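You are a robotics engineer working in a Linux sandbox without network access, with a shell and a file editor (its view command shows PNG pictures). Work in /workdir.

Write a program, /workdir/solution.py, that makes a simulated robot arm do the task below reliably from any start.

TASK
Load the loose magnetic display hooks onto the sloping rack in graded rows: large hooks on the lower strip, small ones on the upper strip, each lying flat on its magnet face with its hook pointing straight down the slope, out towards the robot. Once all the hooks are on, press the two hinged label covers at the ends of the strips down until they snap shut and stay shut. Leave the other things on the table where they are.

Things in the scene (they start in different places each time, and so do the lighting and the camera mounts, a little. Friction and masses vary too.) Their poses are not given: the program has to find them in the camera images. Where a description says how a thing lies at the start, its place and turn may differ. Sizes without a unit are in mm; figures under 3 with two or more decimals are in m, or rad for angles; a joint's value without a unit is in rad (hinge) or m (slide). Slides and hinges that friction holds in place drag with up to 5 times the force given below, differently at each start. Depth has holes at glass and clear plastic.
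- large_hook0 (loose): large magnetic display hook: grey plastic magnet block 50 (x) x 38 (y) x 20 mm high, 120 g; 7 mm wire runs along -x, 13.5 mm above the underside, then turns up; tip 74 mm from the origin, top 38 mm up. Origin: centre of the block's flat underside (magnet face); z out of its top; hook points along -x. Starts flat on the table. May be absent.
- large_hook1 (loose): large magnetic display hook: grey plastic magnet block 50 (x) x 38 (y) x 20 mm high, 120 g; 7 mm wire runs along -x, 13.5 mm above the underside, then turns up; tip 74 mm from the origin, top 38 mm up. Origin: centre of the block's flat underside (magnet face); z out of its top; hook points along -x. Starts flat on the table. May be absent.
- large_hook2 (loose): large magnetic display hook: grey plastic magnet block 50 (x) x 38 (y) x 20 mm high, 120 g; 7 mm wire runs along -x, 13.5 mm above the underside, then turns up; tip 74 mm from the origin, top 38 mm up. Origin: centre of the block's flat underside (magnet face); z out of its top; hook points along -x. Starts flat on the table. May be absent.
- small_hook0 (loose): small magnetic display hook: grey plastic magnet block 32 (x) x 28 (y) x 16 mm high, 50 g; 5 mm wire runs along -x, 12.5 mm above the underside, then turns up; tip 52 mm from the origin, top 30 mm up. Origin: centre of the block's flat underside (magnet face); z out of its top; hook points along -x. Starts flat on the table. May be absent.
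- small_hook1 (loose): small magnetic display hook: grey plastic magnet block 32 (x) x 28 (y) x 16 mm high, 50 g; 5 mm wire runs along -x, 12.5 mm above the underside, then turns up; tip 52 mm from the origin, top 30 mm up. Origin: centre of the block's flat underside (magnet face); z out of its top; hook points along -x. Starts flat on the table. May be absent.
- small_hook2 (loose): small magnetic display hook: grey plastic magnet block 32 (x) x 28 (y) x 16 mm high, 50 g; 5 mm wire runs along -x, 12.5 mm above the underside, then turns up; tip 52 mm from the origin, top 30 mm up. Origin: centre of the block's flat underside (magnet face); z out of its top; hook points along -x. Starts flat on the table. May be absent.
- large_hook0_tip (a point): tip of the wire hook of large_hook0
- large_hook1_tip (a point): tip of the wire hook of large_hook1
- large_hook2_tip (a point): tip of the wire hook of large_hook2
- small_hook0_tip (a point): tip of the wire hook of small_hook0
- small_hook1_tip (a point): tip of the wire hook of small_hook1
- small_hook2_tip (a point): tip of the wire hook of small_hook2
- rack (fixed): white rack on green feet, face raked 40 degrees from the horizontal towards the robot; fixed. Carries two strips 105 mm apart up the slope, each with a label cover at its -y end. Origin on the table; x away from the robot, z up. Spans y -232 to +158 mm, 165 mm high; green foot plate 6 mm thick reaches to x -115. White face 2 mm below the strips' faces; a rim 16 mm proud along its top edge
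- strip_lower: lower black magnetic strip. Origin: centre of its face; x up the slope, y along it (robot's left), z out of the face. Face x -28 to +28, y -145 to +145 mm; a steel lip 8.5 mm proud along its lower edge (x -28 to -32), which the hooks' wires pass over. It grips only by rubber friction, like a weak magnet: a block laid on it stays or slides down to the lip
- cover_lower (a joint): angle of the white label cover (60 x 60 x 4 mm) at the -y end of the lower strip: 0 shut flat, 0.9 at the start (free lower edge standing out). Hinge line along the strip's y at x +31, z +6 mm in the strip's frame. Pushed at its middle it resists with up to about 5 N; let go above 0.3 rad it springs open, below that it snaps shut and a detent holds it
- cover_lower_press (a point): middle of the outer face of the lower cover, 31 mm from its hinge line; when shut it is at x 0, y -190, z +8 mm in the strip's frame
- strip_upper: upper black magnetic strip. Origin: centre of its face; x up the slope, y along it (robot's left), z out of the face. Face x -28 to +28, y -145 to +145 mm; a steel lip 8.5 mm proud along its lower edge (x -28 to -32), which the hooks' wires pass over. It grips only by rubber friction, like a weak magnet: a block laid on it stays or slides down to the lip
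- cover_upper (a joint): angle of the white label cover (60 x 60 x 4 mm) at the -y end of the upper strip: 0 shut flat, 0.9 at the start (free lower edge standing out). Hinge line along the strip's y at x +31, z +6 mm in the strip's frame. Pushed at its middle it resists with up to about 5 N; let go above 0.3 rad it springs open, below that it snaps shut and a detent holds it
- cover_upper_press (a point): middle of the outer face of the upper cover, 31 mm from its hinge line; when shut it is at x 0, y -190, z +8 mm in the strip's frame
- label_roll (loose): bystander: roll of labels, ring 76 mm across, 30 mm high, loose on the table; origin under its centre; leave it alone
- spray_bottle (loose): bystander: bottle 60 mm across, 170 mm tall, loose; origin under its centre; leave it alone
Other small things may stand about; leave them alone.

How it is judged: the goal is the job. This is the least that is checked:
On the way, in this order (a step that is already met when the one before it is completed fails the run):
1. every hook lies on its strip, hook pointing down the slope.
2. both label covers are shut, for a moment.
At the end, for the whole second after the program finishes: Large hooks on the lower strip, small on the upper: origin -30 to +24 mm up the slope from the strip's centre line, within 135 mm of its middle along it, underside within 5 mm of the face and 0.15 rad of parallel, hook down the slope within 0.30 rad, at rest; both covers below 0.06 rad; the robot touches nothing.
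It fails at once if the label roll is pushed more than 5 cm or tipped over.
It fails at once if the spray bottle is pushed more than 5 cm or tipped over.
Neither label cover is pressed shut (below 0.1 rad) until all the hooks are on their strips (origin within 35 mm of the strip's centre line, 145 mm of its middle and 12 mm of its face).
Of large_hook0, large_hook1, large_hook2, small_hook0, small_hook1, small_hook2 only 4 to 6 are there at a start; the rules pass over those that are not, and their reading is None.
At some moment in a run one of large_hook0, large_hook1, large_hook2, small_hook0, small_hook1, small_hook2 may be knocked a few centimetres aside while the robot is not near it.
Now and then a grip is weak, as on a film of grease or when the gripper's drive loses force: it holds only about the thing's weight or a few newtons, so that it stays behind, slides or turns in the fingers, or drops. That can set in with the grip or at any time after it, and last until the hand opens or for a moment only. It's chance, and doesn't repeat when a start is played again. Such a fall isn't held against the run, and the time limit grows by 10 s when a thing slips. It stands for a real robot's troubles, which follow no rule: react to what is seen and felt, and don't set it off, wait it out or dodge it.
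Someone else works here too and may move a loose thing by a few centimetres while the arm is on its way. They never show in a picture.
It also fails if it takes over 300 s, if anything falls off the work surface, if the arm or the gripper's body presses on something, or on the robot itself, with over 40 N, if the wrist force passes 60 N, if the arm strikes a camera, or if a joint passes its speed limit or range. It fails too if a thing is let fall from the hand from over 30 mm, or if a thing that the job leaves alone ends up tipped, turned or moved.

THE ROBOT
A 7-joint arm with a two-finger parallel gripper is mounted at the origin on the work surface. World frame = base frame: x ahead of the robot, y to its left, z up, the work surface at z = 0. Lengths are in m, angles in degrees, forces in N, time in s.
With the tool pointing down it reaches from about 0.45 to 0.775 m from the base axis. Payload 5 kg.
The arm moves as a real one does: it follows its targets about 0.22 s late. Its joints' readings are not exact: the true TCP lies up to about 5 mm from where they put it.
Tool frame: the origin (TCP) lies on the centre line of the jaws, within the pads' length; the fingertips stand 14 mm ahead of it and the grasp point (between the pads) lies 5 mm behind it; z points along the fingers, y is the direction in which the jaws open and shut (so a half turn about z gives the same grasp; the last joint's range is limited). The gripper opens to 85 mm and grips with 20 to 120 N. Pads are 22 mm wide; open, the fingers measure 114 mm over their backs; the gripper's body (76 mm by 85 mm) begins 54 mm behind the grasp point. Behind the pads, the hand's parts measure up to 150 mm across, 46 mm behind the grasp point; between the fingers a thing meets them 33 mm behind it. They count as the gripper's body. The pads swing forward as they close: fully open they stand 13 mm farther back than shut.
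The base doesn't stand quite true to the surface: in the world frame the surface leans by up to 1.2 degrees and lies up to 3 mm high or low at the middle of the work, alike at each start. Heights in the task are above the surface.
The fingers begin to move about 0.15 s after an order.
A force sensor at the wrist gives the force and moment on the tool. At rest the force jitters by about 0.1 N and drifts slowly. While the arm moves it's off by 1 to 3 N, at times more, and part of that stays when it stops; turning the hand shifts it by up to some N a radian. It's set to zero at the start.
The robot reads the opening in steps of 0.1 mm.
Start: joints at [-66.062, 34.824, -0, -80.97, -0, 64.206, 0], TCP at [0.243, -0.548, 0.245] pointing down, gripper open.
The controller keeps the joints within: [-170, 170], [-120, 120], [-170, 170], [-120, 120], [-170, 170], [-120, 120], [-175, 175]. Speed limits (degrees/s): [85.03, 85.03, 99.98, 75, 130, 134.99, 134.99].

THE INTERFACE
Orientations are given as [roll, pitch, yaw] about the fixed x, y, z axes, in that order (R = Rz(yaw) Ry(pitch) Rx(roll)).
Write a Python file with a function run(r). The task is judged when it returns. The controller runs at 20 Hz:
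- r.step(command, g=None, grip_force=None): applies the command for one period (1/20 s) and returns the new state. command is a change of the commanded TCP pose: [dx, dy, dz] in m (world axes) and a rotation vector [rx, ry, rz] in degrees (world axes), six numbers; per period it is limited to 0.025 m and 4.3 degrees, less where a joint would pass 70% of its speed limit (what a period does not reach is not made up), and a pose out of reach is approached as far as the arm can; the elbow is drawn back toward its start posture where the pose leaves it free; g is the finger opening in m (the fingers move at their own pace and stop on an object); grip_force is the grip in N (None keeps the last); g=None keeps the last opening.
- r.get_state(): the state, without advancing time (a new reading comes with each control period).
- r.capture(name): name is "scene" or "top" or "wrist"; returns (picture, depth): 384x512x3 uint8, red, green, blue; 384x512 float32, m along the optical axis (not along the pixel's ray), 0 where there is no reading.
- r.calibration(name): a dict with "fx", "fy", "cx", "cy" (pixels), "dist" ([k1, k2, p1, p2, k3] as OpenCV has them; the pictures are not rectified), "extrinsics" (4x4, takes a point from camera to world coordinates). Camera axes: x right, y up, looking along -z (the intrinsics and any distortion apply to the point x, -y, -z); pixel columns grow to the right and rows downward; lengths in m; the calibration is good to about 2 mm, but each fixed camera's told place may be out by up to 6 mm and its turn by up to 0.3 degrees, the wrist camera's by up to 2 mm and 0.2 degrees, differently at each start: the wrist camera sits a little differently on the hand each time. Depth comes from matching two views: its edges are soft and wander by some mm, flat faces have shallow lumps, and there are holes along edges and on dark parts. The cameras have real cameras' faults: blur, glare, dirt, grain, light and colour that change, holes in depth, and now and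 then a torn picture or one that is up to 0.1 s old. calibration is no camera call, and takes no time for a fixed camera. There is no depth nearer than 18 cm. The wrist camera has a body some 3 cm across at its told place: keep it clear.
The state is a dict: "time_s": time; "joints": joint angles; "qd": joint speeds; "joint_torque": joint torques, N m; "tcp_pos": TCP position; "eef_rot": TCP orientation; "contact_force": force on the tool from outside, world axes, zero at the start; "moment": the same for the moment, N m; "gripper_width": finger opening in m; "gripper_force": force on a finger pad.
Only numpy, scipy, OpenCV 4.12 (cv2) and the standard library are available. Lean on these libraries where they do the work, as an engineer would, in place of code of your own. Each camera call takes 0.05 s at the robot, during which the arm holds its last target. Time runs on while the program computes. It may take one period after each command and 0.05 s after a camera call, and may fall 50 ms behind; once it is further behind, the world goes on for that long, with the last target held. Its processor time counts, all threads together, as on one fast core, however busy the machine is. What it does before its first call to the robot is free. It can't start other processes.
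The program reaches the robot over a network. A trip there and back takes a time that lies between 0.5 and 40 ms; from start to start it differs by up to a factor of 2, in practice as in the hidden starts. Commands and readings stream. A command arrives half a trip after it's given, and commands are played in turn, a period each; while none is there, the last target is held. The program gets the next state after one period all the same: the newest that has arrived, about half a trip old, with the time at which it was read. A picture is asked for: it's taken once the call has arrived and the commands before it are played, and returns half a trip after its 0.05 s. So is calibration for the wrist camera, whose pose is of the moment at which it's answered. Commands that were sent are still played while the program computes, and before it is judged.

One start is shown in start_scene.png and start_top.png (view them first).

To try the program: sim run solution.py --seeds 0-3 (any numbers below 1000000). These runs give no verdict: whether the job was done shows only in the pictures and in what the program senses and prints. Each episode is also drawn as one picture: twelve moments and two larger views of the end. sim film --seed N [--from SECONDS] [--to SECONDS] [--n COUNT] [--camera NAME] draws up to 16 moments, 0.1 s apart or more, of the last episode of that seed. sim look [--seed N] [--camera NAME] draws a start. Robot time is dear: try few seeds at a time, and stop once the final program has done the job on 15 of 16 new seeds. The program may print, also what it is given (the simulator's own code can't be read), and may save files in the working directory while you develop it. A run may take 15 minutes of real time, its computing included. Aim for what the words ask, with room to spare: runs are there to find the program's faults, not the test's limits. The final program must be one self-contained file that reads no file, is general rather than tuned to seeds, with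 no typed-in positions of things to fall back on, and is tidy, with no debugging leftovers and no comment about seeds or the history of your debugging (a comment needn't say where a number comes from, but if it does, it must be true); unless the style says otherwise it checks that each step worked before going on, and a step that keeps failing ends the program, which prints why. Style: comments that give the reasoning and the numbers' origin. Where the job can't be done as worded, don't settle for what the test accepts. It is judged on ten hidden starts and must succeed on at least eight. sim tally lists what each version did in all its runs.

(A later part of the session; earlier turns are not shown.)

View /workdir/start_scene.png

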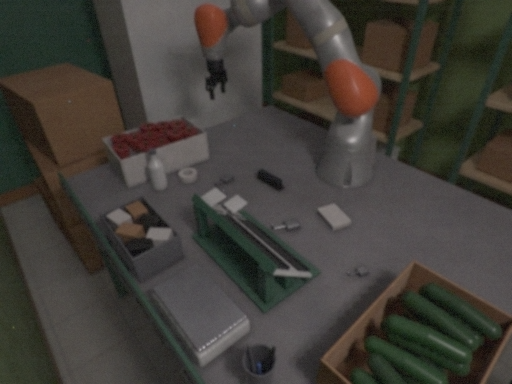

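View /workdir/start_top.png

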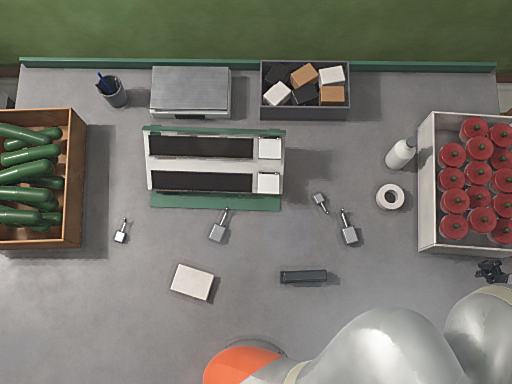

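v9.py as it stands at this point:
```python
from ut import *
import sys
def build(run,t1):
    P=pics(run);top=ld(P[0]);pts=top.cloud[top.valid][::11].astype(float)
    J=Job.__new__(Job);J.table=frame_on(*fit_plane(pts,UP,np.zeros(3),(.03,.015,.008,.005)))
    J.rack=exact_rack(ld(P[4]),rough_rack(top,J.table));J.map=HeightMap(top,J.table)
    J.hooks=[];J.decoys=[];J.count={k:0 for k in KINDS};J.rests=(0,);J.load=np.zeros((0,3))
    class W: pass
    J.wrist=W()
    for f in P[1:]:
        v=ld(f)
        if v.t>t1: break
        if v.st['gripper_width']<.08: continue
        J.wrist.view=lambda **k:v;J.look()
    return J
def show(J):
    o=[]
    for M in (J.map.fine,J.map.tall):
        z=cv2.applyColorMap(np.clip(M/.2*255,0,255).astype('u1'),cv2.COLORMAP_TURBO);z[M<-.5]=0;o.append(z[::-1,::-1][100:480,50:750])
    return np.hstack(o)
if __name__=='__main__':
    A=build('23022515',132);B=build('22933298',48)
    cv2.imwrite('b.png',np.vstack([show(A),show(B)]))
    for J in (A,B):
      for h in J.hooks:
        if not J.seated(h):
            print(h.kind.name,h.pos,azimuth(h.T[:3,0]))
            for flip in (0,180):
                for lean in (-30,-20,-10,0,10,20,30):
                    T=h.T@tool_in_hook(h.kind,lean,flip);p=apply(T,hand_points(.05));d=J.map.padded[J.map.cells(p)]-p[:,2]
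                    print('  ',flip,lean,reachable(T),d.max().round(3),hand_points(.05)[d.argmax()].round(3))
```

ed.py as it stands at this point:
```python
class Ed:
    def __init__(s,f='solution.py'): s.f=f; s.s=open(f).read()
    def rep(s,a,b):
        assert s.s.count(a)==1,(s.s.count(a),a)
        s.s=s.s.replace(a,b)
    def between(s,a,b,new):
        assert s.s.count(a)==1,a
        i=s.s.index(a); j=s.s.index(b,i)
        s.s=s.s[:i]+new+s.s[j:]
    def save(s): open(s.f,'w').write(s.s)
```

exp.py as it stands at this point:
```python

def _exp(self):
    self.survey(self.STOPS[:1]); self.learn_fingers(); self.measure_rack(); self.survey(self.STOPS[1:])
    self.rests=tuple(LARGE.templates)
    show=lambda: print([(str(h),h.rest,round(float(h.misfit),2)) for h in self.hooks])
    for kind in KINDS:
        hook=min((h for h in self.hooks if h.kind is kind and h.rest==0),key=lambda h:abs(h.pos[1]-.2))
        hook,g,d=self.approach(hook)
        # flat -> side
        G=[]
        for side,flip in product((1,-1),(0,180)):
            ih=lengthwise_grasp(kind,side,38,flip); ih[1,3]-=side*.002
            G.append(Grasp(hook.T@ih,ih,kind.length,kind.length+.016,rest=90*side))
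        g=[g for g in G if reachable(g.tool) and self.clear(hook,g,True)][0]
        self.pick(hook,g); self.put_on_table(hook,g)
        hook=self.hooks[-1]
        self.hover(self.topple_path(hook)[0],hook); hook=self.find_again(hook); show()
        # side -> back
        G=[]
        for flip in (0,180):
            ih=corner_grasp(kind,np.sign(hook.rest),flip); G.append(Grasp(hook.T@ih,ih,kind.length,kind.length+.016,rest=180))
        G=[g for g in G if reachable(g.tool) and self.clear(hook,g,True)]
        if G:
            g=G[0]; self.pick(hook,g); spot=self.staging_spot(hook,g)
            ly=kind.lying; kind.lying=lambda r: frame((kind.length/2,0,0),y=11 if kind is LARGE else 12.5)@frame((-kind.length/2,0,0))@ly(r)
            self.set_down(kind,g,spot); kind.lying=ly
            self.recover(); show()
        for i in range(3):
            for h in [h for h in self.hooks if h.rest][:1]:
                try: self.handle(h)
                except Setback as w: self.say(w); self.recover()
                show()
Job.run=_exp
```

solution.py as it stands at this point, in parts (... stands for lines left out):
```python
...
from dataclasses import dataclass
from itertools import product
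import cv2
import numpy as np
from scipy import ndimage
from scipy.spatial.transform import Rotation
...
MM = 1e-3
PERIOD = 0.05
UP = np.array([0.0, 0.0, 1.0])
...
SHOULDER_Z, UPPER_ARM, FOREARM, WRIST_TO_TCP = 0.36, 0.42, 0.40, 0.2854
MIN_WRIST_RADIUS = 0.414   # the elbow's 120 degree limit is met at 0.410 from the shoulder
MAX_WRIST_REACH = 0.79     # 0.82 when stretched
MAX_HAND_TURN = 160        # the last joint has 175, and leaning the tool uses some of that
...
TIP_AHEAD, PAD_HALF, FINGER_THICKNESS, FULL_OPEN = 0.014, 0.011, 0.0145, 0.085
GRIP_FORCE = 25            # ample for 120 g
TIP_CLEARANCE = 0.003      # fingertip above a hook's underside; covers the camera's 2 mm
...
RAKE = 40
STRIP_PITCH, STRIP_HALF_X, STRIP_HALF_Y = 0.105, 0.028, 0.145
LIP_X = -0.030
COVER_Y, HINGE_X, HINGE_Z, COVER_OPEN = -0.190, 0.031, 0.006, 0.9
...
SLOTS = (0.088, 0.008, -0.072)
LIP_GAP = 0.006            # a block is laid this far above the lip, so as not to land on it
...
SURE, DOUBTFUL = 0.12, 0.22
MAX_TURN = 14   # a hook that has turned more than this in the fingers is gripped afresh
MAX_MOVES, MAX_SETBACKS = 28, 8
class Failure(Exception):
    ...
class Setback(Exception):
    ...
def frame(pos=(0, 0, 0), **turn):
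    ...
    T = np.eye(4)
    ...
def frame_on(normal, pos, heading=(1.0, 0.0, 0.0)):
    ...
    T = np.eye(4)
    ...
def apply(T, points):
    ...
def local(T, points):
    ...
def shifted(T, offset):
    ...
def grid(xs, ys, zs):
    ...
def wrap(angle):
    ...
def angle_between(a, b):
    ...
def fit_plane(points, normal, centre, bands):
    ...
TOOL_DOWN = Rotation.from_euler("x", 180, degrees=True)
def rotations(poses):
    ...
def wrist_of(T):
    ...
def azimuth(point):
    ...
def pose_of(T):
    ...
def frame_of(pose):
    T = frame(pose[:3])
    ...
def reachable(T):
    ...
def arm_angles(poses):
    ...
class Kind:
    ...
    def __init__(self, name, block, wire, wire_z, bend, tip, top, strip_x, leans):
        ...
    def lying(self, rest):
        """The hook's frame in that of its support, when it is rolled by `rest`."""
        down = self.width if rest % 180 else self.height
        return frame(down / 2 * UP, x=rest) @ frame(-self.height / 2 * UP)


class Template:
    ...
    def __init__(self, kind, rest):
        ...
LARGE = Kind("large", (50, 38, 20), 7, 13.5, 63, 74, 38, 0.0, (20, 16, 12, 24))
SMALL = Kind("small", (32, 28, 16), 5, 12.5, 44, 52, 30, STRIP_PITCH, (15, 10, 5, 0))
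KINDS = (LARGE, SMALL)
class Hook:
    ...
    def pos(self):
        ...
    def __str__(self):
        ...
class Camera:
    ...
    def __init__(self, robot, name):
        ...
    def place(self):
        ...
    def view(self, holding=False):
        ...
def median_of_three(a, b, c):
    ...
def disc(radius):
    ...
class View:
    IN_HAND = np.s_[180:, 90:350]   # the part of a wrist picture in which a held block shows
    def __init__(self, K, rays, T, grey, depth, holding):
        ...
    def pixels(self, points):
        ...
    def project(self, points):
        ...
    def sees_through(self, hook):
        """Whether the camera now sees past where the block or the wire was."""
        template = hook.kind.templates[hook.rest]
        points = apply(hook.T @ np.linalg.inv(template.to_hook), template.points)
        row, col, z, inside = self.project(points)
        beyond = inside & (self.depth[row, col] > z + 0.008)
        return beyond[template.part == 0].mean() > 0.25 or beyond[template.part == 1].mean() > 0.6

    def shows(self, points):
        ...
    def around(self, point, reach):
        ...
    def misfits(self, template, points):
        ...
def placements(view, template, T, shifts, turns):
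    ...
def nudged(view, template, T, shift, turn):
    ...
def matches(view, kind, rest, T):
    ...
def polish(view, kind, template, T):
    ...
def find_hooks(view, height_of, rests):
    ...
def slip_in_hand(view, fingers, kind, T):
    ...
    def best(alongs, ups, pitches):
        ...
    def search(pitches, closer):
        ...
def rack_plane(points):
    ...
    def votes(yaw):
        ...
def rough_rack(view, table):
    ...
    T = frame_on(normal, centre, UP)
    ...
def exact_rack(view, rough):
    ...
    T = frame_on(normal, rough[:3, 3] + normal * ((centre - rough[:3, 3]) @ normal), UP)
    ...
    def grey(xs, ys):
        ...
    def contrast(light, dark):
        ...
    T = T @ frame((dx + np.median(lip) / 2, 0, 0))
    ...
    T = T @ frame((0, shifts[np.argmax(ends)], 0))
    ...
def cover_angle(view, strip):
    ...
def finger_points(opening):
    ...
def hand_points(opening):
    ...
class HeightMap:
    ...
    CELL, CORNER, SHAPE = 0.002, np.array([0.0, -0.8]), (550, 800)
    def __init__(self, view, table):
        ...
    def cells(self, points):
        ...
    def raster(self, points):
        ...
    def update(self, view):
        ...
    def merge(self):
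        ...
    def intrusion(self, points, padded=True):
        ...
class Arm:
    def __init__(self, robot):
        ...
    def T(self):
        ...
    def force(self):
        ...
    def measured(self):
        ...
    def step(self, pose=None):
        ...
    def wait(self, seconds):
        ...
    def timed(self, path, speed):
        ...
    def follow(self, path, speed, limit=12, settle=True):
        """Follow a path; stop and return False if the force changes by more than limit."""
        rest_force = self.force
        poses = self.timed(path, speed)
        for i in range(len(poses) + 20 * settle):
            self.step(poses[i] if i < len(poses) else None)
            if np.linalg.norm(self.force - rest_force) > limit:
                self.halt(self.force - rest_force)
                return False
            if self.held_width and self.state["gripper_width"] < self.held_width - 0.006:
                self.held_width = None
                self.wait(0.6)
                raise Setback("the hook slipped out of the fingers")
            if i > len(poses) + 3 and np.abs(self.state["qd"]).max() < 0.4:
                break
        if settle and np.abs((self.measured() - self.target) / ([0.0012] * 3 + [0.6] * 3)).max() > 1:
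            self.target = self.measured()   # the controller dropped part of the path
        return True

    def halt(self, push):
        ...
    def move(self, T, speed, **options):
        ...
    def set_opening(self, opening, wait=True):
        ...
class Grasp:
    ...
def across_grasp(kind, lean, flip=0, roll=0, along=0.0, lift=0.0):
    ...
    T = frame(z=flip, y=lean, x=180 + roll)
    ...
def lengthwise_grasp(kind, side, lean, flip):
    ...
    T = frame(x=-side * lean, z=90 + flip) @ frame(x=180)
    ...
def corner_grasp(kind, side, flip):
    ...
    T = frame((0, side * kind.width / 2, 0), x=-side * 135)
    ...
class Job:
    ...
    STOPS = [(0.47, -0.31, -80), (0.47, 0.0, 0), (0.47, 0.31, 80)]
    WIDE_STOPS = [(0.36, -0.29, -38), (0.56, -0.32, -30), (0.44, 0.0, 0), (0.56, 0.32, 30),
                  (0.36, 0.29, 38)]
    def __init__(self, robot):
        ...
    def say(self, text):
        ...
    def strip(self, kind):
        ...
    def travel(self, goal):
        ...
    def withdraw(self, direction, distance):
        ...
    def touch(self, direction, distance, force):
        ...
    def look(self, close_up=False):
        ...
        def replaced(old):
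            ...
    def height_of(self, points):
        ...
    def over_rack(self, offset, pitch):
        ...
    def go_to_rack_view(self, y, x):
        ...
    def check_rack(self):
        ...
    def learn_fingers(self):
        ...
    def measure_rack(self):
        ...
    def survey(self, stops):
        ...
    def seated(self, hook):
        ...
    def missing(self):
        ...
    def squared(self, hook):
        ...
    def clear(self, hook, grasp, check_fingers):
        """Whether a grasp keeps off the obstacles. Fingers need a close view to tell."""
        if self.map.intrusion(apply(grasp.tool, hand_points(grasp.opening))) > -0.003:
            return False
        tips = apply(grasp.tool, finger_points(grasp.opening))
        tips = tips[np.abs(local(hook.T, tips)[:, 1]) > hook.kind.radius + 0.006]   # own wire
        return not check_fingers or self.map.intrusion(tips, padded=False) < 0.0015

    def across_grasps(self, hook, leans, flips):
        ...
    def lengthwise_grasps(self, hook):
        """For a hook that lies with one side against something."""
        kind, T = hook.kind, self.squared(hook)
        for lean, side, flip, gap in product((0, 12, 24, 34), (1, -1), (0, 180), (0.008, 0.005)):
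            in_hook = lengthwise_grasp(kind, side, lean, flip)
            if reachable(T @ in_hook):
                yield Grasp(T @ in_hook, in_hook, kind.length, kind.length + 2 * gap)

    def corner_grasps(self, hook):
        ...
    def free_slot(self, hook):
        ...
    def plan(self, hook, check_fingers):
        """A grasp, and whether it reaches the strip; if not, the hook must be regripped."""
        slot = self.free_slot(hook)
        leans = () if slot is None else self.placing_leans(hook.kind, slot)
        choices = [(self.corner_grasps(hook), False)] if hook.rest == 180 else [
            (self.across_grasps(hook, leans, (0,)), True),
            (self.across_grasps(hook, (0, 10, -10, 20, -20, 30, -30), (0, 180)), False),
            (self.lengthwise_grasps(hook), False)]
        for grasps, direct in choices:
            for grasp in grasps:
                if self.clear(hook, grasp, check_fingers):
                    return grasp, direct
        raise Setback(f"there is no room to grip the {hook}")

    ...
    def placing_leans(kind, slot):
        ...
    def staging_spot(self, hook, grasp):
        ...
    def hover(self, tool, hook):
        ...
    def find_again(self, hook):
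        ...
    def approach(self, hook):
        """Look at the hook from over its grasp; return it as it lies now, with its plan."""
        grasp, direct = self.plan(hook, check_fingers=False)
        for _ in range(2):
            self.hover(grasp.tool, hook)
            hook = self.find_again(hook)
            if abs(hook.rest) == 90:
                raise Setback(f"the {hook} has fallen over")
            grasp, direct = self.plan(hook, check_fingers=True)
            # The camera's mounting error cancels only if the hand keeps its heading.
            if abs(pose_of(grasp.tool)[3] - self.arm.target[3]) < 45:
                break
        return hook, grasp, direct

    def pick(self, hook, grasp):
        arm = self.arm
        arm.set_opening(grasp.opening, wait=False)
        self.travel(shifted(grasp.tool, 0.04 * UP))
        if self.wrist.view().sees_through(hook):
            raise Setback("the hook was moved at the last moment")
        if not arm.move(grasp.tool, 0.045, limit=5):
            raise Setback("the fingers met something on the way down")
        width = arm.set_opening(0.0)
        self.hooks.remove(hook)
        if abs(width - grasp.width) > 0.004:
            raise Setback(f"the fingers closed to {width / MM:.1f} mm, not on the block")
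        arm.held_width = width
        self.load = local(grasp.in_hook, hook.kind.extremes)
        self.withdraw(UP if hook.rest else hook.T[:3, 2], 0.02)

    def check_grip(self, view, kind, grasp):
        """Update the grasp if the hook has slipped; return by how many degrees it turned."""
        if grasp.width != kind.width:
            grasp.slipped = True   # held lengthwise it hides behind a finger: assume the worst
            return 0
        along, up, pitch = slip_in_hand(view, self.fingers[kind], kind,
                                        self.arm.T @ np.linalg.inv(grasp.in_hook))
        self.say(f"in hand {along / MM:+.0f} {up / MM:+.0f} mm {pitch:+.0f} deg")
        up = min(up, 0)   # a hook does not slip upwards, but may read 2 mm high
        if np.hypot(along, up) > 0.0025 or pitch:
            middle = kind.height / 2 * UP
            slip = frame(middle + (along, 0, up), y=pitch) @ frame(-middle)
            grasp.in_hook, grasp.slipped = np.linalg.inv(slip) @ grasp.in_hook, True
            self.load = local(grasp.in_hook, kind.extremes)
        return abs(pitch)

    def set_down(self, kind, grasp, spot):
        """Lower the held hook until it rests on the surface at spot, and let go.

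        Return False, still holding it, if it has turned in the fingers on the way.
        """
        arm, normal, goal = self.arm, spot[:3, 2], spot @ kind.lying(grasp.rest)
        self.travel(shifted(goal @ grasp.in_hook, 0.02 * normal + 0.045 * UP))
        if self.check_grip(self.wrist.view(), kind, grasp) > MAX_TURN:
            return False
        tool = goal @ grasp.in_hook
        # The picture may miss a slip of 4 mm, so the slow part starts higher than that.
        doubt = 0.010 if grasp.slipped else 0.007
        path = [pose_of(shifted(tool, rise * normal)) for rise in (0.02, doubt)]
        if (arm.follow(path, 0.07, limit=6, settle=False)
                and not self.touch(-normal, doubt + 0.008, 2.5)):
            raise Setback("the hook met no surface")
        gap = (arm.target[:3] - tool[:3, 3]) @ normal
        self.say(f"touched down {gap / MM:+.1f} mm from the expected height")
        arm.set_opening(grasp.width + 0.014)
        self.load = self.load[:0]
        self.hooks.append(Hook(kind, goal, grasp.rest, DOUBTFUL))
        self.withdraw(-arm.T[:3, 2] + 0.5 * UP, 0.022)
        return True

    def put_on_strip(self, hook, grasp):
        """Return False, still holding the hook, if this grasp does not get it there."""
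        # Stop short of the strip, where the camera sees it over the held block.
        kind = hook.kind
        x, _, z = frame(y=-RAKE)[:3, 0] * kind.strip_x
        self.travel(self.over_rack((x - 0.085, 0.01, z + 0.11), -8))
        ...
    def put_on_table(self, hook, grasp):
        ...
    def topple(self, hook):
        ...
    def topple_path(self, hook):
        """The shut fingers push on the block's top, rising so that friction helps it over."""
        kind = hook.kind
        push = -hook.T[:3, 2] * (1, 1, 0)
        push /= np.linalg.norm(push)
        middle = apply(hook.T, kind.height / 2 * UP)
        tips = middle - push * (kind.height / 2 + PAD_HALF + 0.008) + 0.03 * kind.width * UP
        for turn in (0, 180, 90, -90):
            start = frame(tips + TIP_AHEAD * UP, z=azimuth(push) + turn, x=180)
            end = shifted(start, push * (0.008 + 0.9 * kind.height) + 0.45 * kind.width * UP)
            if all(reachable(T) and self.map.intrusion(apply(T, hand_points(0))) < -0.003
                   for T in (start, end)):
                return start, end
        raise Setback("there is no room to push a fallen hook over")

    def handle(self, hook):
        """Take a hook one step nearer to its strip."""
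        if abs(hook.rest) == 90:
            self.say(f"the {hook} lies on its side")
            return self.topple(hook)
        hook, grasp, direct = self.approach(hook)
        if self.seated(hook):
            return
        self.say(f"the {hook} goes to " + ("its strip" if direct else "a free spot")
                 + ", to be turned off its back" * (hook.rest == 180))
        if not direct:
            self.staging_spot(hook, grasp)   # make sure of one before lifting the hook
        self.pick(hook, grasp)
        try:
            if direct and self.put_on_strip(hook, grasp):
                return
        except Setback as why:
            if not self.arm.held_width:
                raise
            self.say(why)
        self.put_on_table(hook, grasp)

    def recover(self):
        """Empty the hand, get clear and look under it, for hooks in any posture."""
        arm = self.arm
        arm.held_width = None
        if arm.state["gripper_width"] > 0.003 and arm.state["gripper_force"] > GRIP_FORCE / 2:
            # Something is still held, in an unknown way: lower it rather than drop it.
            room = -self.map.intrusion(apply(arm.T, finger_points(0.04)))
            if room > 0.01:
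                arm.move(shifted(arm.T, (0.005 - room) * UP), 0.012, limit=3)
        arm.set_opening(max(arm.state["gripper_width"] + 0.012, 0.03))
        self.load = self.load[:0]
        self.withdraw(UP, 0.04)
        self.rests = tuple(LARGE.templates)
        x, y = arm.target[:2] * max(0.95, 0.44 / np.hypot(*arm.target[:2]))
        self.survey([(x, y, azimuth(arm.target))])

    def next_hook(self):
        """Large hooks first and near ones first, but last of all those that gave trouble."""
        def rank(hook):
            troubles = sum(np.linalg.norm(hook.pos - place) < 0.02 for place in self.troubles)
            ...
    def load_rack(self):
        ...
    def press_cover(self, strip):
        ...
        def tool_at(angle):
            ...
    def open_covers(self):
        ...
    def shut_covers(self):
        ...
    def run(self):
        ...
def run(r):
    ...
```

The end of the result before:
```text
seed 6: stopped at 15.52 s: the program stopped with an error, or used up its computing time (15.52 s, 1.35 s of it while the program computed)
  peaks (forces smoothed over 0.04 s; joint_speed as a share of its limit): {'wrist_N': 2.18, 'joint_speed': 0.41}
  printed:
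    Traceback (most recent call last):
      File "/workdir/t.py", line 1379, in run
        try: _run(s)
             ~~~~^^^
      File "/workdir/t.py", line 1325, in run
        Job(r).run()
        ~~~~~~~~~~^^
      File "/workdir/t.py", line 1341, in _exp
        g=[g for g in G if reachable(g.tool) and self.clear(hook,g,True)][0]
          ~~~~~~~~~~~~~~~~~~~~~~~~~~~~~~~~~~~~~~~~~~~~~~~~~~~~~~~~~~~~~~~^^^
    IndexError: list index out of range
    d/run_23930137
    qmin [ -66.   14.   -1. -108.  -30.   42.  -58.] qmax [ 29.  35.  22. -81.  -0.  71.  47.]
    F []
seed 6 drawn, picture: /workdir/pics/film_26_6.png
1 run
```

```bash
cd /workdir; wc -l solution.py; grep -n "^def \|^class \|    def " solution.py | awk '{print $1,$2,$3}' | tr '\n' ' ' | cut -c1-3500; cat > v13.py <<'E'
from v9 import *
J=build('23930137',20)
for h in J.hooks:
    print(h,azimuth(h.T[:3,0]))
    for side,flip in product((1,-1),(0,180)):
        ih=lengthwise_grasp(h.kind,side,38,flip);ih[1,3]-=side*.002;g=Grasp(h.T@ih,ih,h.kind.length,h.kind.length+.016)
        print('  ',reachable(g.tool),J.clear(h,g,False),J.clear(h,g,True),np.hypot(*wrist_of(g.tool)[:2]).round(3),J.map.intrusion(apply(g.tool,hand_points(g.opening))).round(4))
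E
python3 v13.py
```

```text
1327 solution.py
55:class Failure(Exception):  59:class Setback(Exception):  65:def frame(pos=(0, 0, 74:def frame_on(normal, pos, 83:def apply(T, points): 87:def local(T, points): 91:def shifted(T, offset): 96:def grid(xs, ys, 100:def wrap(angle):  104:def angle_between(a, b): 108:def fit_plane(points, normal, 123:def rotations(poses):  127:def wrist_of(T):  131:def azimuth(point):  135:def pose_of(T):  143:def frame_of(pose):  149:def reachable(T):  157:def arm_angles(poses):  169:class Kind:  172: def __init__(self, 187: def lying(self, 193:class Template:  200: def __init__(self, 226:class Hook:  233: def pos(self): 236: def __str__(self): 242:class Camera:  245: def __init__(self, 255: def place(self): 259: def view(self, 269:def median_of_three(a, b, 273:def disc(radius):  277:class View:  280: def __init__(self, 293: def pixels(self, 300: def project(self, 307: def sees_through(self, 315: def shows(self, 319: def around(self, 326: def misfits(self, 336:def placements(view, template, 347:def nudged(view, template, 355:def matches(view, kind, 374:def polish(view, kind, 398:def find_hooks(view, height_of, 435:def slip_in_hand(view, fingers, 447: def best(alongs, 464: def search(pitches, 474:def rack_plane(points):  476: def votes(yaw): 487:def rough_rack(view, table): 506:def exact_rack(view, rough): 517: def grey(xs, 522: def contrast(light, 558:def cover_angle(view, strip): 569:def finger_points(opening):  575:def hand_points(opening):  588:class HeightMap:  592: def __init__(self, 602: def cells(self, 607: def raster(self, 612: def update(self, 619: def merge(self): 625: def intrusion(self, 633:class Arm:  634: def __init__(self, 642: def T(self): 646: def force(self): 649: def measured(self): 654: def step(self, 662: def wait(self, 666: def timed(self, 688: def follow(self, 707: def halt(self, 717: def move(self, 720: def set_opening(self, 732:class Grasp:  741:def across_grasp(kind, lean, 754:def lengthwise_grasp(kind, side, 763:def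 corner_grasp(kind, side, 773:class Job:  780: def __init__(self, 795: def say(self, 798: def strip(self, 803: def travel(self, 828: def withdraw(self, 832: def touch(self, 843: def look(self, 859: def replaced(old): 871: def height_of(self, 877: def over_rack(self, 881: def go_to_rack_view(self, 886: def check_rack(self): 897: def learn_fingers(self): 905: def measure_rack(self): 915: def survey(self, 922: def seated(self, 929: def missing(self): 935: def squared(self, 943: def clear(self, 951: def across_grasps(self, 964: def lengthwise_grasps(self, 972: def corner_grasps(self, 980: def free_slot(self, 992: def plan(self, 1007: def placing_leans(kind, 1011: def staging_spot(self, 1046: def hover(self, 1054: def find_again(self, 1065: def approach(self, 1079: def pick(self, 1095: def check_grip(self, 1111: def set_down(self, 1135: def put_on_strip(self, 1151: def put_on_table(self, 1157: def topple(self, 1173: def topple_path(self, 1188: def handle(self, 1210: def recover(self): 1226: def next_hook(self): 1228: def rank(hook): 1234: def load_rack(self): 1268: def press_cover(self, 1272: def tool_at(angle): 1289: def open_covers(self): 1298: def shut_covers(self): 1308: def run(self): 1323:def run(r):  
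small hook at [ 0.358 -0.383  0.006] -117.85159117587409
   True False False 0.716 0.1137
   False False False 0.716 0.0766
   False True True 0.348 -0.0324
   False True True 0.348 -0.0324
large hook at [0.395 0.273 0.003] -157.9149192843873
   True True True 0.475 -0.0263
   True True True 0.475 -0.0283
   True True True 0.557 -0.0314
   True True True 0.557 -0.0314
small hook at [0.482 0.217 0.003] -99.94602770909596
   True False False 0.698 0.0664
   True True True 0.698 -0.004
   False True True 0.381 -0.0225
   False True True 0.381 -0.0225
small hook at [0.487 0.35  0.003] -102.41567343659288
   True True True 0.748 -0.0307
   True True True 0.748 -0.0307
   True True True 0.495 -0.0266
   True True True 0.495 -0.0266
large hook at [0.451 0.134 0.003] 108.87863707921528
   False True False 0.271 -0.0318
   False True False 0.271 -0.0318
   False False False 0.666 -0.0018
   True False False 0.666 0.0524
large hook at [ 0.432 -0.109  0.004] 83.67032230406863
   False False False 0.247 0.0079
   False False False 0.247 0.0079
   False False False 0.639 0.0462
   True False False 0.639 0.1151
```

```bash
cd /workdir; sed -i 's/abs(h.pos\[1\]-.2))/abs(h.pos[1]-.33))/' exp.py; cat solution.py exp.py tail.py > t.py; sim run t.py --seeds 6
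```

```text
seed 6: ran (27.18 s, 3.52 s of it while the program computed)
  peaks (forces smoothed over 0.04 s; joint_speed as a share of its limit): {'wrist_N': 2.18, 'joint_speed': 0.42}
  printed:
    d/run_23971341
    stopped: the hook was moved at the last moment
    qmin [ -66.   14.  -18. -119.  -44.   26. -121.] qmax [ 50.  46.  22. -81.  55.  71.  47.]
    F []
seed 6 drawn, picture: /workdir/pics/film_27_6.png
1 run
```

```bash
cd /workdir; ls d/run_23971341; cat > v13.py <<'E'
from v9 import *
P=pics('23971341');J=build('23971341',ld(P[-1]).t-.1);v=ld(P[-1]);out=[]
for v in (ld(P[-2]),v):
  I=cv2.cvtColor(v.grey,cv2.COLOR_GRAY2BGR);I[v.hole,0]=200
  for h in J.hooks:
    tp=h.kind.templates[0];p=apply(h.T@np.linalg.inv(tp.to_hook),tp.points[tp.part<2]);r,c,z,i=v.project(p);I[r,c]=(0,0,255)
    if v.sees_through(h): print(h,((v.depth[r,c]-z)*1e3).round())
  out.append(I)
cv2.imwrite('a.png',cv2.resize(np.hstack(out),None,fx=1.5,fy=1.5))
E
python3 v13.py
```

View /workdir/a.png

```text
log.pkl
p0000.0.pkl
p0002.6.pkl
p0004.0.pkl
p0004.6.pkl
p0007.2.pkl
p0009.7.pkl
p0012.7.pkl
p0016.0.pkl
p0021.2.pkl
p0025.6.pkl
large hook at [0.395 0.273 0.003] [  49.   45.   33.   28. -177.   48.    3.    1.    2. -177.   50.    4.
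    2.    1. -177.   49.    3.    2.    2. -177.   49.    3.    2.    2.
 -177.   50.    3.    1.    2. -177.   32.   32.   33.   35.   34.   29.
   27.   29. -182.]
```

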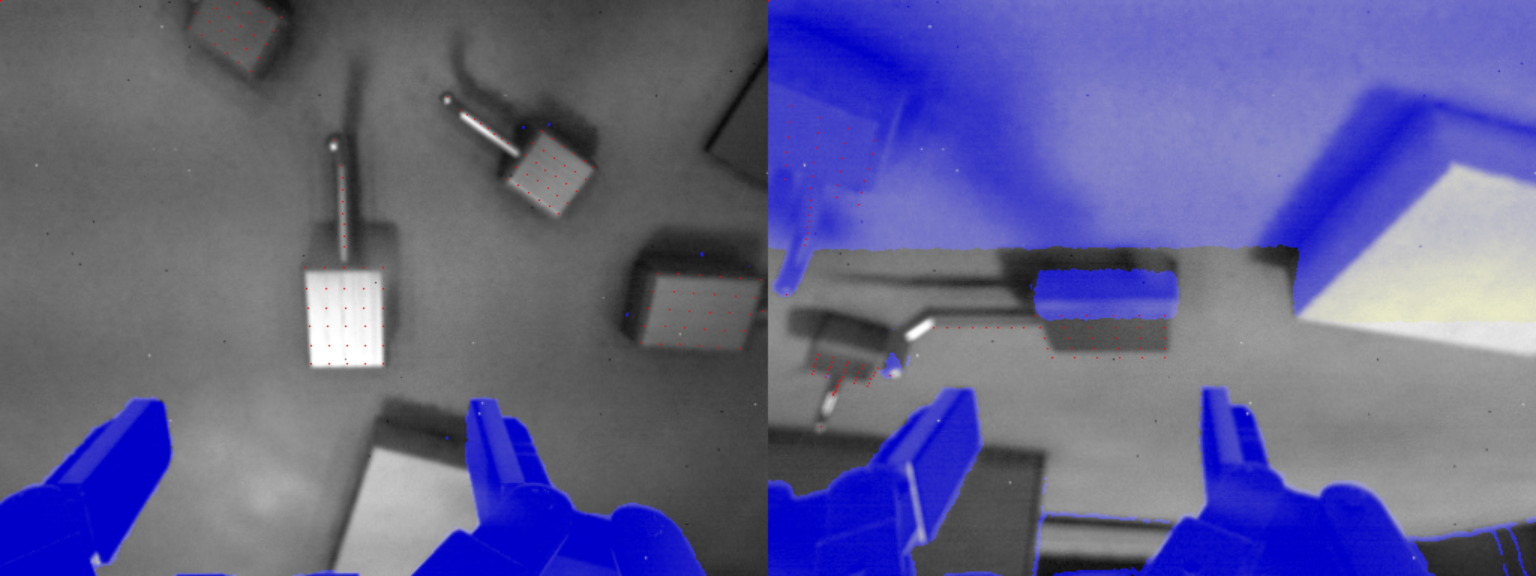

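```bash
cd /workdir; python3 - <<'E'
from ed import Ed
e=Ed();rep=e.rep
rep('''        beyond = inside & (self.depth[row, col] > z + 0.008)
        return beyond[template.part == 0].mean() > 0.25 or''','''        nearest = cv2.erode(self.depth, disc(4))   # two views may disagree by a few mm
        beyond = inside & (nearest[row, col] > z + 0.006)
        return beyond[template.part == 0].mean() > 0.18 or''')
e.save()
e=Ed('exp.py')
e.between("        G=[]\n        for side,flip in product((1,-1),(0,180)):","        self.pick(hook,g); self.put_on_table",'''        for k in range(2):
            G=[]
            for side,flip in product((1,-1),(0,180)):
                ih=lengthwise_grasp(kind,side,38,flip); ih[1,3]-=side*.002
                G.append(Grasp(hook.T@ih,ih,kind.length,kind.length+.016,rest=90*side))
            g=[g for g in G if reachable(g.tool) and self.clear(hook,g,k)][0]
            if k==0: self.hover(g.tool,hook); hook=self.find_again(hook)
''')
e.save()
E
cat solution.py exp.py tail.py > t.py; sim run t.py --seeds 6
```

```text
seed 6: ran (87.13 s, 10.12 s of it while the program computed)
  peaks (forces smoothed over 0.04 s; joint_speed as a share of its limit): {'wrist_N': 6.78, 'joint_speed': 0.5}; upsets: ['large_hook0 knocked at 34.7 s']
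  printed:
    d/run_24034012
      38.9 s  touched down +4.9 mm from the expected height
    [('small hook at [ 0.358 -0.383  0.006]', 0, 0.02), ('large hook at [ 0.436 -0.113  0.005]', 0, 0.02), ('large hook at [0.453 0.133 0.003]', 0, 0.2), ('small hook at [0.481 0.218 0.003]', 0, 0.0), ('small hook at [0.485 0.351 0.003]', 0, 0.0), ('large hook at [0.352 0.37  0.021]', 90, 0.0)]
      43.1 s  the large hook at [0.352 0.37  0.021] lies on its side
    [('small hook at [ 0.358 -0.383  0.006]', 0, 0.02), ('large hook at [ 0.436 -0.113  0.005]', 0, 0.02), ('large hook at [0.453 0.133 0.003]', 0, 0.2), ('small hook at [0.481 0.218 0.003]', 0, 0.0), ('small hook at [0.485 0.351 0.003]', 0, 0.0), ('large hook at [0.352 0.369 0.021]', 90, 0.0)]
      54.1 s  the large hook at [0.352 0.369 0.021] lies on its side
    [('small hook at [ 0.358 -0.383  0.006]', 0, 0.02), ('large hook at [ 0.436 -0.113  0.005]', 0, 0.02), ('large hook at [0.453 0.133 0.003]', 0, 0.2), ('small hook at [0.481 0.218 0.003]', 0, 0.0), ('small hook at [0.484 0.351 0.003]', 0, 0.0), ('large hook at [0.352 0.366 0.021]', 90, 0.0)]
      63.2 s  the large hook at [0.352 0.366 0.021] lies on its side
    [('small hook at [ 0.358 -0.383  0.006]', 0, 0.02), ('large hook at [ 0.436 -0.113  0.005]', 0, 0.02), ('large hook at [0.453 0.133 0.003]', 0, 0.2), ('small hook at [0.481 0.218 0.003]', 0, 0.0), ('small hook at [0.485 0.351 0.003]', 0, 0.0), ('large hook at [0.353 0.364 0.021]', 90, 0.0)]
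    stopped: the fingers closed to 26.1 mm, not on the block
    qmin [ -66.   14.  -21. -119.  -45.   10. -120.] qmax [ 50.  78.  65. -43.  54.  93. 111.]
    F [(30.6, 13)]
seed 6 drawn, picture: /workdir/pics/film_28_6.png
1 run
```

```bash
cd /workdir; sim film --seed 6 --from 48 --to 52.5 --n 8 --camera wrist; cp pics/part_6_0.png a.png; sim film --seed 6 --from 85 --to 87.1 --n 8 --camera wrist; ls -t pics | head -3
```

View /workdir/a.png

```text
picture: /workdir/pics/part_1_6.png
picture: /workdir/pics/part_2_6.png
part_2_6.png
part_1_6.png
film_28_6.png
cp: cannot stat 'pics/part_6_0.png': No such file or directory
```

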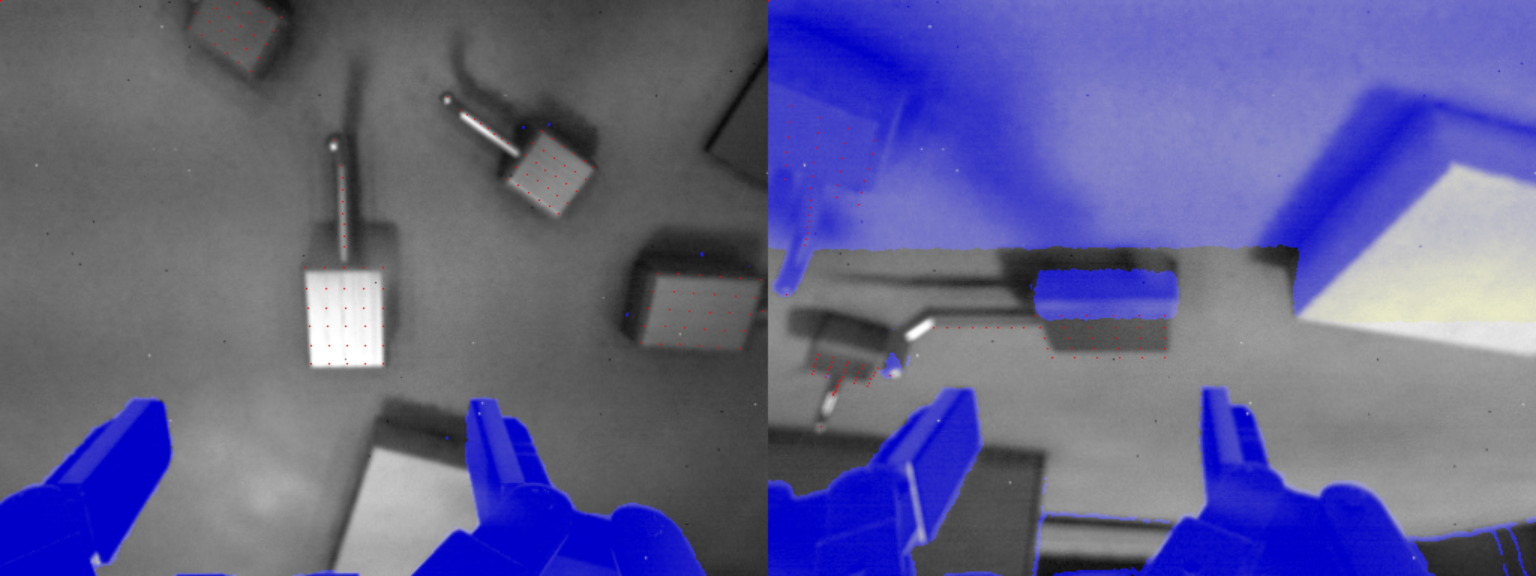

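View /workdir/pics/part_1_6.png

View /workdir/pics/part_2_6.png

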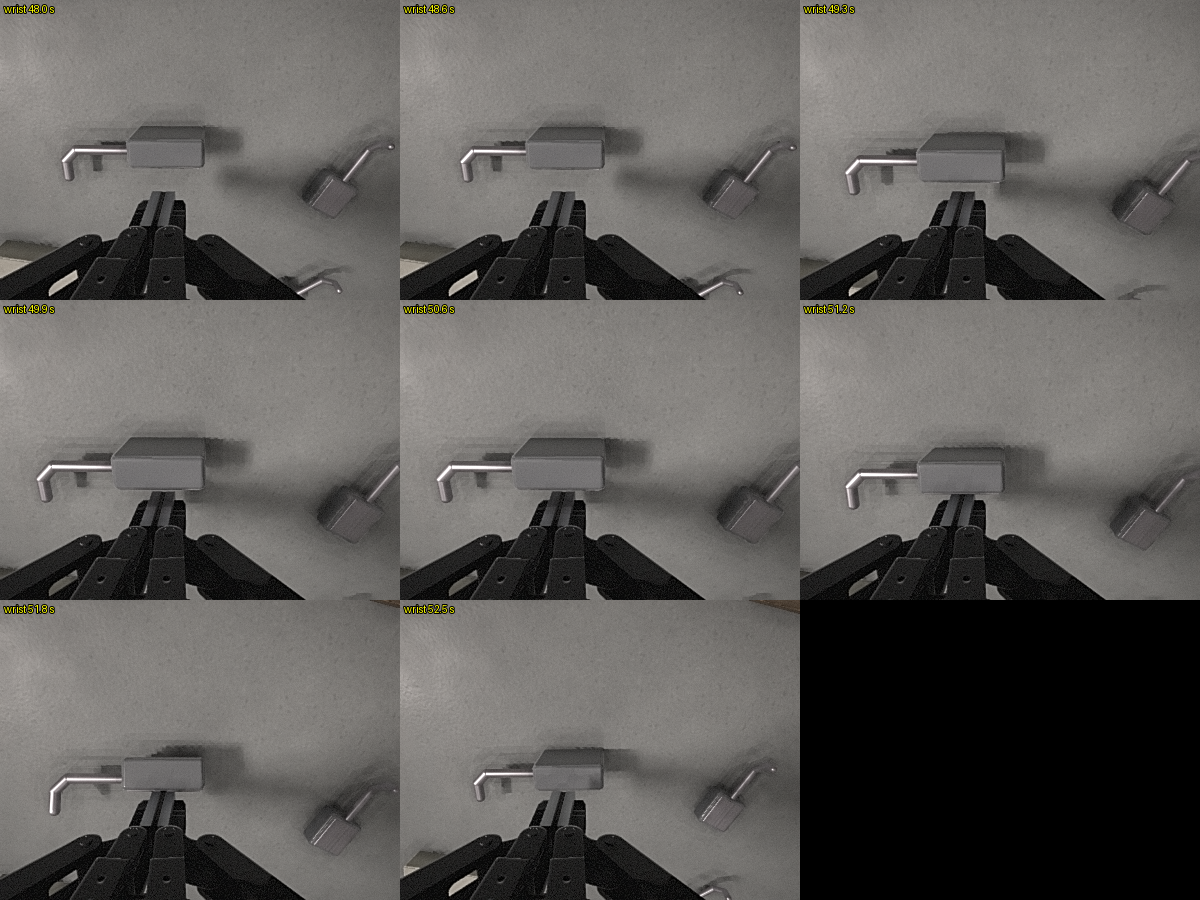

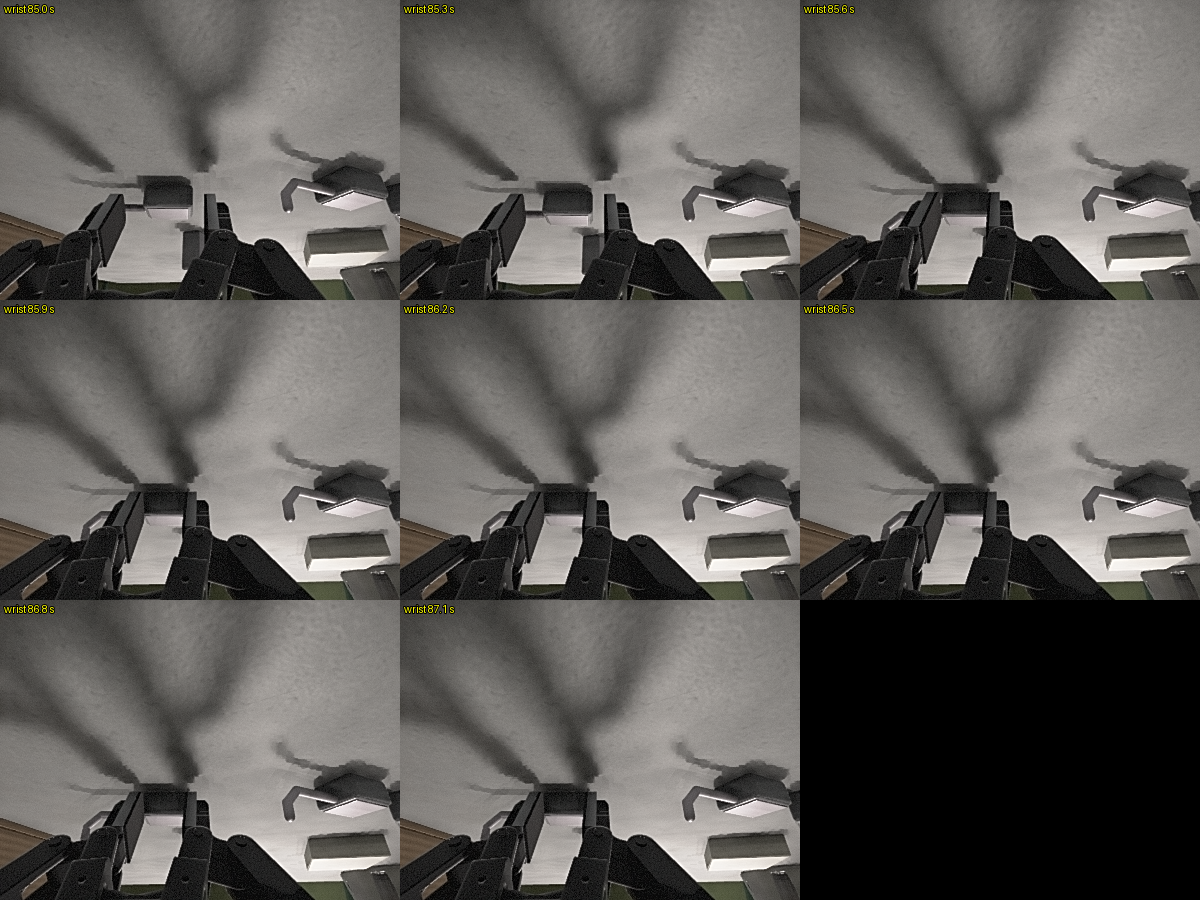

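```bash
cd /workdir; python3 - <<'E'
from ed import Ed
e=Ed();rep=e.rep
rep("push * (0.008 + 0.9 * kind.height) + 0.45 * kind.width * UP)","push * (0.008 + 1.6 * kind.height) + 0.35 * kind.width * UP)")
rep("for lean, side, flip, gap in product((0, 12, 24, 34), (1, -1), (0, 180), (0.008, 0.005)):","leans = (0, 12, 24, 34) if kind is LARGE else (0, 12, 24)   # more only nips a corner\n        for lean, side, flip, gap in product(leans, (1, -1), (0, 180), (0.008, 0.005)):")
rep("if abs(width - grasp.width) > 0.004:","if not -0.007 < width - grasp.width < 0.004:   # pads that grip by their tips read narrow")
e.save()
e=Ed('exp.py')
e.rep("        G=[g for g in G if reachable(g.tool) and self.clear(hook,g,True)]\n","        print([(reachable(g.tool),self.clear(hook,g,False),self.clear(hook,g,True)) for g in G]); G=[g for g in G if reachable(g.tool) and self.clear(hook,g,False)]\n")
e.rep("            g=G[0]; self.pick","            self.hover(G[0].tool,hook); hook=self.find_again(hook); g=G[0]; g.tool=hook.T@g.in_hook; self.pick")
e.rep("ih=corner_grasp(kind,np.sign(hook.rest),flip);","ih=corner_grasp(kind,np.sign(hook.rest),flip);")
e.rep("ih[1,3]-=side*.002","ih[1,3]-=side*(.002 if kind is LARGE else .004)")
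e.save()
E
cat solution.py exp.py tail.py > t.py; sim run t.py --seeds 6 | sed "s/('small hook at \[ 0.358[^)]*), //; s/('large hook at \[ 0.43[^)]*), //"
```

```text
seed 6: ran (111.58 s, 11.0 s of it while the program computed)
  peaks (forces smoothed over 0.04 s; joint_speed as a share of its limit): {'wrist_N': 6.78, 'joint_speed': 0.48}; upsets: ['large_hook0 knocked at 34.8 s']
  printed:
    d/run_24185733
      39.2 s  touched down +4.6 mm from the expected height
    [('large hook at [0.453 0.133 0.003]', 0, 0.21), ('small hook at [0.482 0.218 0.003]', 0, 0.0), ('small hook at [0.485 0.352 0.003]', 0, 0.0), ('large hook at [0.351 0.37  0.021]', 90, 0.0)]
    [(np.True_, False, False), (np.True_, False, False)]
      43.4 s  the large hook at [0.351 0.37  0.021] lies on its side
    [('large hook at [0.453 0.133 0.003]', 0, 0.21), ('small hook at [0.482 0.218 0.003]', 0, 0.0), ('large hook at [0.342 0.403 0.002]', 0, 0.0), ('small hook at [0.484 0.351 0.003]', 0, 0.0)]
      76.8 s  touched down +4.7 mm from the expected height
    [('large hook at [0.453 0.133 0.003]', 0, 0.21), ('large hook at [0.346 0.4   0.001]', 0, 0.06), ('small hook at [0.488 0.236 0.003]', 0, 0.07), ('small hook at [0.574 0.38  0.017]', 90, 0.0)]
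    [(np.False_, False, False), (np.False_, False, False)]
      81.2 s  the small hook at [0.574 0.38  0.017] lies on its side
    [('large hook at [0.453 0.133 0.003]', 0, 0.21), ('large hook at [0.346 0.4   0.001]', 0, 0.06), ('small hook at [0.487 0.237 0.004]', 0, 0.08), ('small hook at [0.579 0.394 0.017]', 90, 0.0)]
      91.2 s  the small hook at [0.579 0.394 0.017] lies on its side
    [('large hook at [0.453 0.133 0.003]', 0, 0.21), ('large hook at [0.346 0.4   0.001]', 0, 0.06), ('small hook at [0.489 0.238 0.004]', 0, 0.07), ('small hook at [0.585 0.407 0.017]', 90, 0.0)]
     100.3 s  the small hook at [0.585 0.407 0.017] lies on its side
    [('large hook at [0.453 0.133 0.003]', 0, 0.21), ('large hook at [0.346 0.4   0.001]', 0, 0.06), ('small hook at [0.488 0.238 0.004]', 0, 0.16), ('small hook at [0.59  0.42  0.017]', 90, 0.0)]
    qmin [ -66.   14.  -21. -119.  -45.  -10. -119.] qmax [ 50.  79.  66. -47.  53.  92. 111.]
    F [(30.8, 13)]
seed 6 drawn, picture: /workdir/pics/film_29_6.png
1 run
```

```bash
cd /workdir; python3 - <<'E'
from ed import Ed
e=Ed();rep=e.rep
rep('''        down = self.width if rest % 180 else self.height
        return frame(down / 2 * UP, x=rest) @ frame(-self.height / 2 * UP)
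''','''        T = frame(x=rest) @ frame(-self.height / 2 * UP)
        return shifted(T, -apply(T, self.corners)[:, 2].min() * UP)
''')
e.between("    def topple(self","    def handle(","")
rep('''        if abs(hook.rest) == 90:
            self.say(f"the {hook} lies on its side")
            return self.topple(hook)
''','')
rep('''            if abs(hook.rest) == 90:
                raise Setback(f"the {hook} has fallen over")
''','')
rep('''", to be turned off its back" * (hook.rest == 180))''','''(", to be righted" if hook.rest else ""))''')
rep('''def corner_grasp(kind''','''def thickness_grasp(kind, side, lean, flip):
    """A grasp on the upper edge of a hook that lies on its side, magnet face to top."""
    T = frame((-0.002, side * kind.width / 2, kind.height / 2), x=-side * 90)
    return T @ frame(-0.3 * kind.width * UP, z=flip, y=lean, x=180) @ frame(-TIP_AHEAD * UP)


def corner_grasp(kind''')
rep('''    def corner_grasps(self''','''    def thickness_grasps(self, hook):
        """Tilted to 42 degrees and let go, the block falls flat: it balances at about 32."""
        kind, side = hook.kind, np.sign(hook.rest)
        for lean, flip, gap in product((0, 12, -12), (0, 180), (0.009, 0.005)):
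            in_hook = thickness_grasp(kind, side, lean, flip)
            if reachable(hook.T @ in_hook):
                yield Grasp(hook.T @ in_hook, in_hook, kind.height, kind.height + 2 * gap,
                            rest=(90 - 42) * side)

    def corner_grasps(self''')
e.between("        choices = [(self.corner","        for grasps, direct in choices",'''        if hook.rest:
            righting = self.corner_grasps if hook.rest == 180 else self.thickness_grasps
            choices = [(righting(hook), False)]
        else:
            choices = [
                (self.across_grasps(hook, leans, (0,)), True),
                (self.across_grasps(hook, (0, 10, -10, 20, -20, 30, -30), (0, 180)), False),
                (self.lengthwise_grasps(hook), False)]
''')
rep('''        tips = tips[np.abs(local(hook.T, tips)[:, 1]) > hook.kind.radius + 0.006]   # own wire
''','''        if grasp.width == hook.kind.length:   # these pass the hook's own wire by design
            tips = tips[np.abs(local(hook.T, tips)[:, 1]) > hook.kind.radius + 0.006]
''')
rep("held lengthwise it hides behind a finger","held this way it hides behind a finger")
e.between("        arm.set_opening(grasp.width + 0.014)","        return True\n\n    def put_on_strip",'''        self.load = self.load[:0]
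        if grasp.rest % 90:
            # It leans on the lower finger, which has little room and must not lift it again.
            arm.set_opening(grasp.width + 0.006)
            self.hooks.append(Hook(kind, spot, 0, DOUBTFUL))
            self.withdraw(-arm.T[:3, 2], 0.035)
        else:
            arm.set_opening(grasp.width + 0.014)
            self.hooks.append(Hook(kind, goal, grasp.rest, DOUBTFUL))
            self.withdraw(-arm.T[:3, 2] + 0.5 * UP, 0.022)
''')
e.save()
e=Ed('exp.py')
e.rep("self.hover(self.topple_path(hook)[0],hook); hook=self.find_again(hook); show()","hook,g,_=self.approach(hook); show()")
e.between("        G=[]\n        for flip in (0,180):","        for i in range(3)",'''        if kind is LARGE:
            g.rest=np.sign(hook.rest)*138; self.pick(hook,g)
            ly=kind.lying; kind.lying=lambda r: shifted(ly(r),.003*UP) if abs(r)>100 else ly(r)
            self.put_on_table(hook,g); kind.lying=ly; self.hooks.pop()
            self.recover(); show()
''')
e.rep("                show()\n","                if self.hooks[-1].rest==0 and self.hooks[-1].misfit==DOUBTFUL: self.approach(self.hooks[-1])\n                show()\n")
e.save()
E
cat solution.py exp.py tail.py > t.py; sim run t.py --seeds 6 | sed "s/('small hook at \[ 0.358[^)]*), //; s/('large hook at \[ 0.43[^)]*), //"
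```

```text
seed 6: ran (150.46 s, 12.19 s of it while the program computed)
  peaks (forces smoothed over 0.04 s; joint_speed as a share of its limit): {'wrist_N': 6.75, 'joint_speed': 0.7}; upsets: ['large_hook0 knocked at 34.6 s']
  printed:
    d/run_24360397
      38.9 s  touched down +4.9 mm from the expected height
    [('large hook at [0.453 0.134 0.003]', 0, 0.2), ('small hook at [0.488 0.346 0.002]', 0, 0.01), ('small hook at [0.488 0.238 0.003]', 0, 0.04), ('large hook at [0.351 0.375 0.021]', 90, 0.03)]
      57.8 s  touched down -2.6 mm from the expected height
    [('small hook at [0.488 0.346 0.002]', 0, 0.01), ('large hook at [0.414 0.283 0.027]', 180, 0.03), ('large hook at [0.464 0.18  0.004]', 0, 0.02), ('small hook at [0.488 0.237 0.003]', 0, 0.01)]
      66.8 s  the large hook at [0.414 0.28  0.027] goes to a free spot, to be righted
      80.1 s  touched down +1.2 mm from the expected height
    [('large hook at [0.464 0.18  0.004]', 0, 0.02), ('small hook at [0.488 0.237 0.003]', 0, 0.01), ('small hook at [0.487 0.347 0.004]', 0, 0.0), ('large hook at [0.318 0.366 0.02 ]', 90, 0.22)]
      84.7 s  the large hook at [0.32  0.368 0.02 ] goes to a free spot, to be righted
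      97.2 s  touched down -0.7 mm from the expected height
    [('small hook at [0.488 0.237 0.003]', 0, 0.01), ('small hook at [0.487 0.347 0.004]', 0, 0.0), ('large hook at [0.388 0.295 0.002]', 0, 0.0), ('large hook at [0.465 0.18  0.003]', 0, 0.16)]
     122.8 s  touched down +4.4 mm from the expected height
    [('large hook at [0.465 0.18  0.003]', 0, 0.16), ('large hook at [0.389 0.293 0.001]', 0, 0.04), ('small hook at [0.49  0.235 0.003]', 0, 0.02), ('small hook at [0.574 0.379 0.017]', 90, 0.0)]
     130.7 s  the small hook at [0.574 0.378 0.017] goes to a free spot, to be righted
     143.8 s  touched down -0.7 mm from the expected height
    [('large hook at [0.389 0.293 0.001]', 0, 0.04), ('large hook at [0.466 0.18  0.003]', 0, 0.19), ('small hook at [0.573 0.265 0.004]', 0, 0.0), ('small hook at [0.49  0.236 0.003]', 0, 0.02)]
    qmin [ -66.   13.  -29. -119.  -45.  -10. -119.] qmax [ 75.  78.  65. -48.  55.  93. 114.]
    F [(30.5, 13)]
seed 6 drawn, picture: /workdir/pics/film_30_6.png
1 run
```

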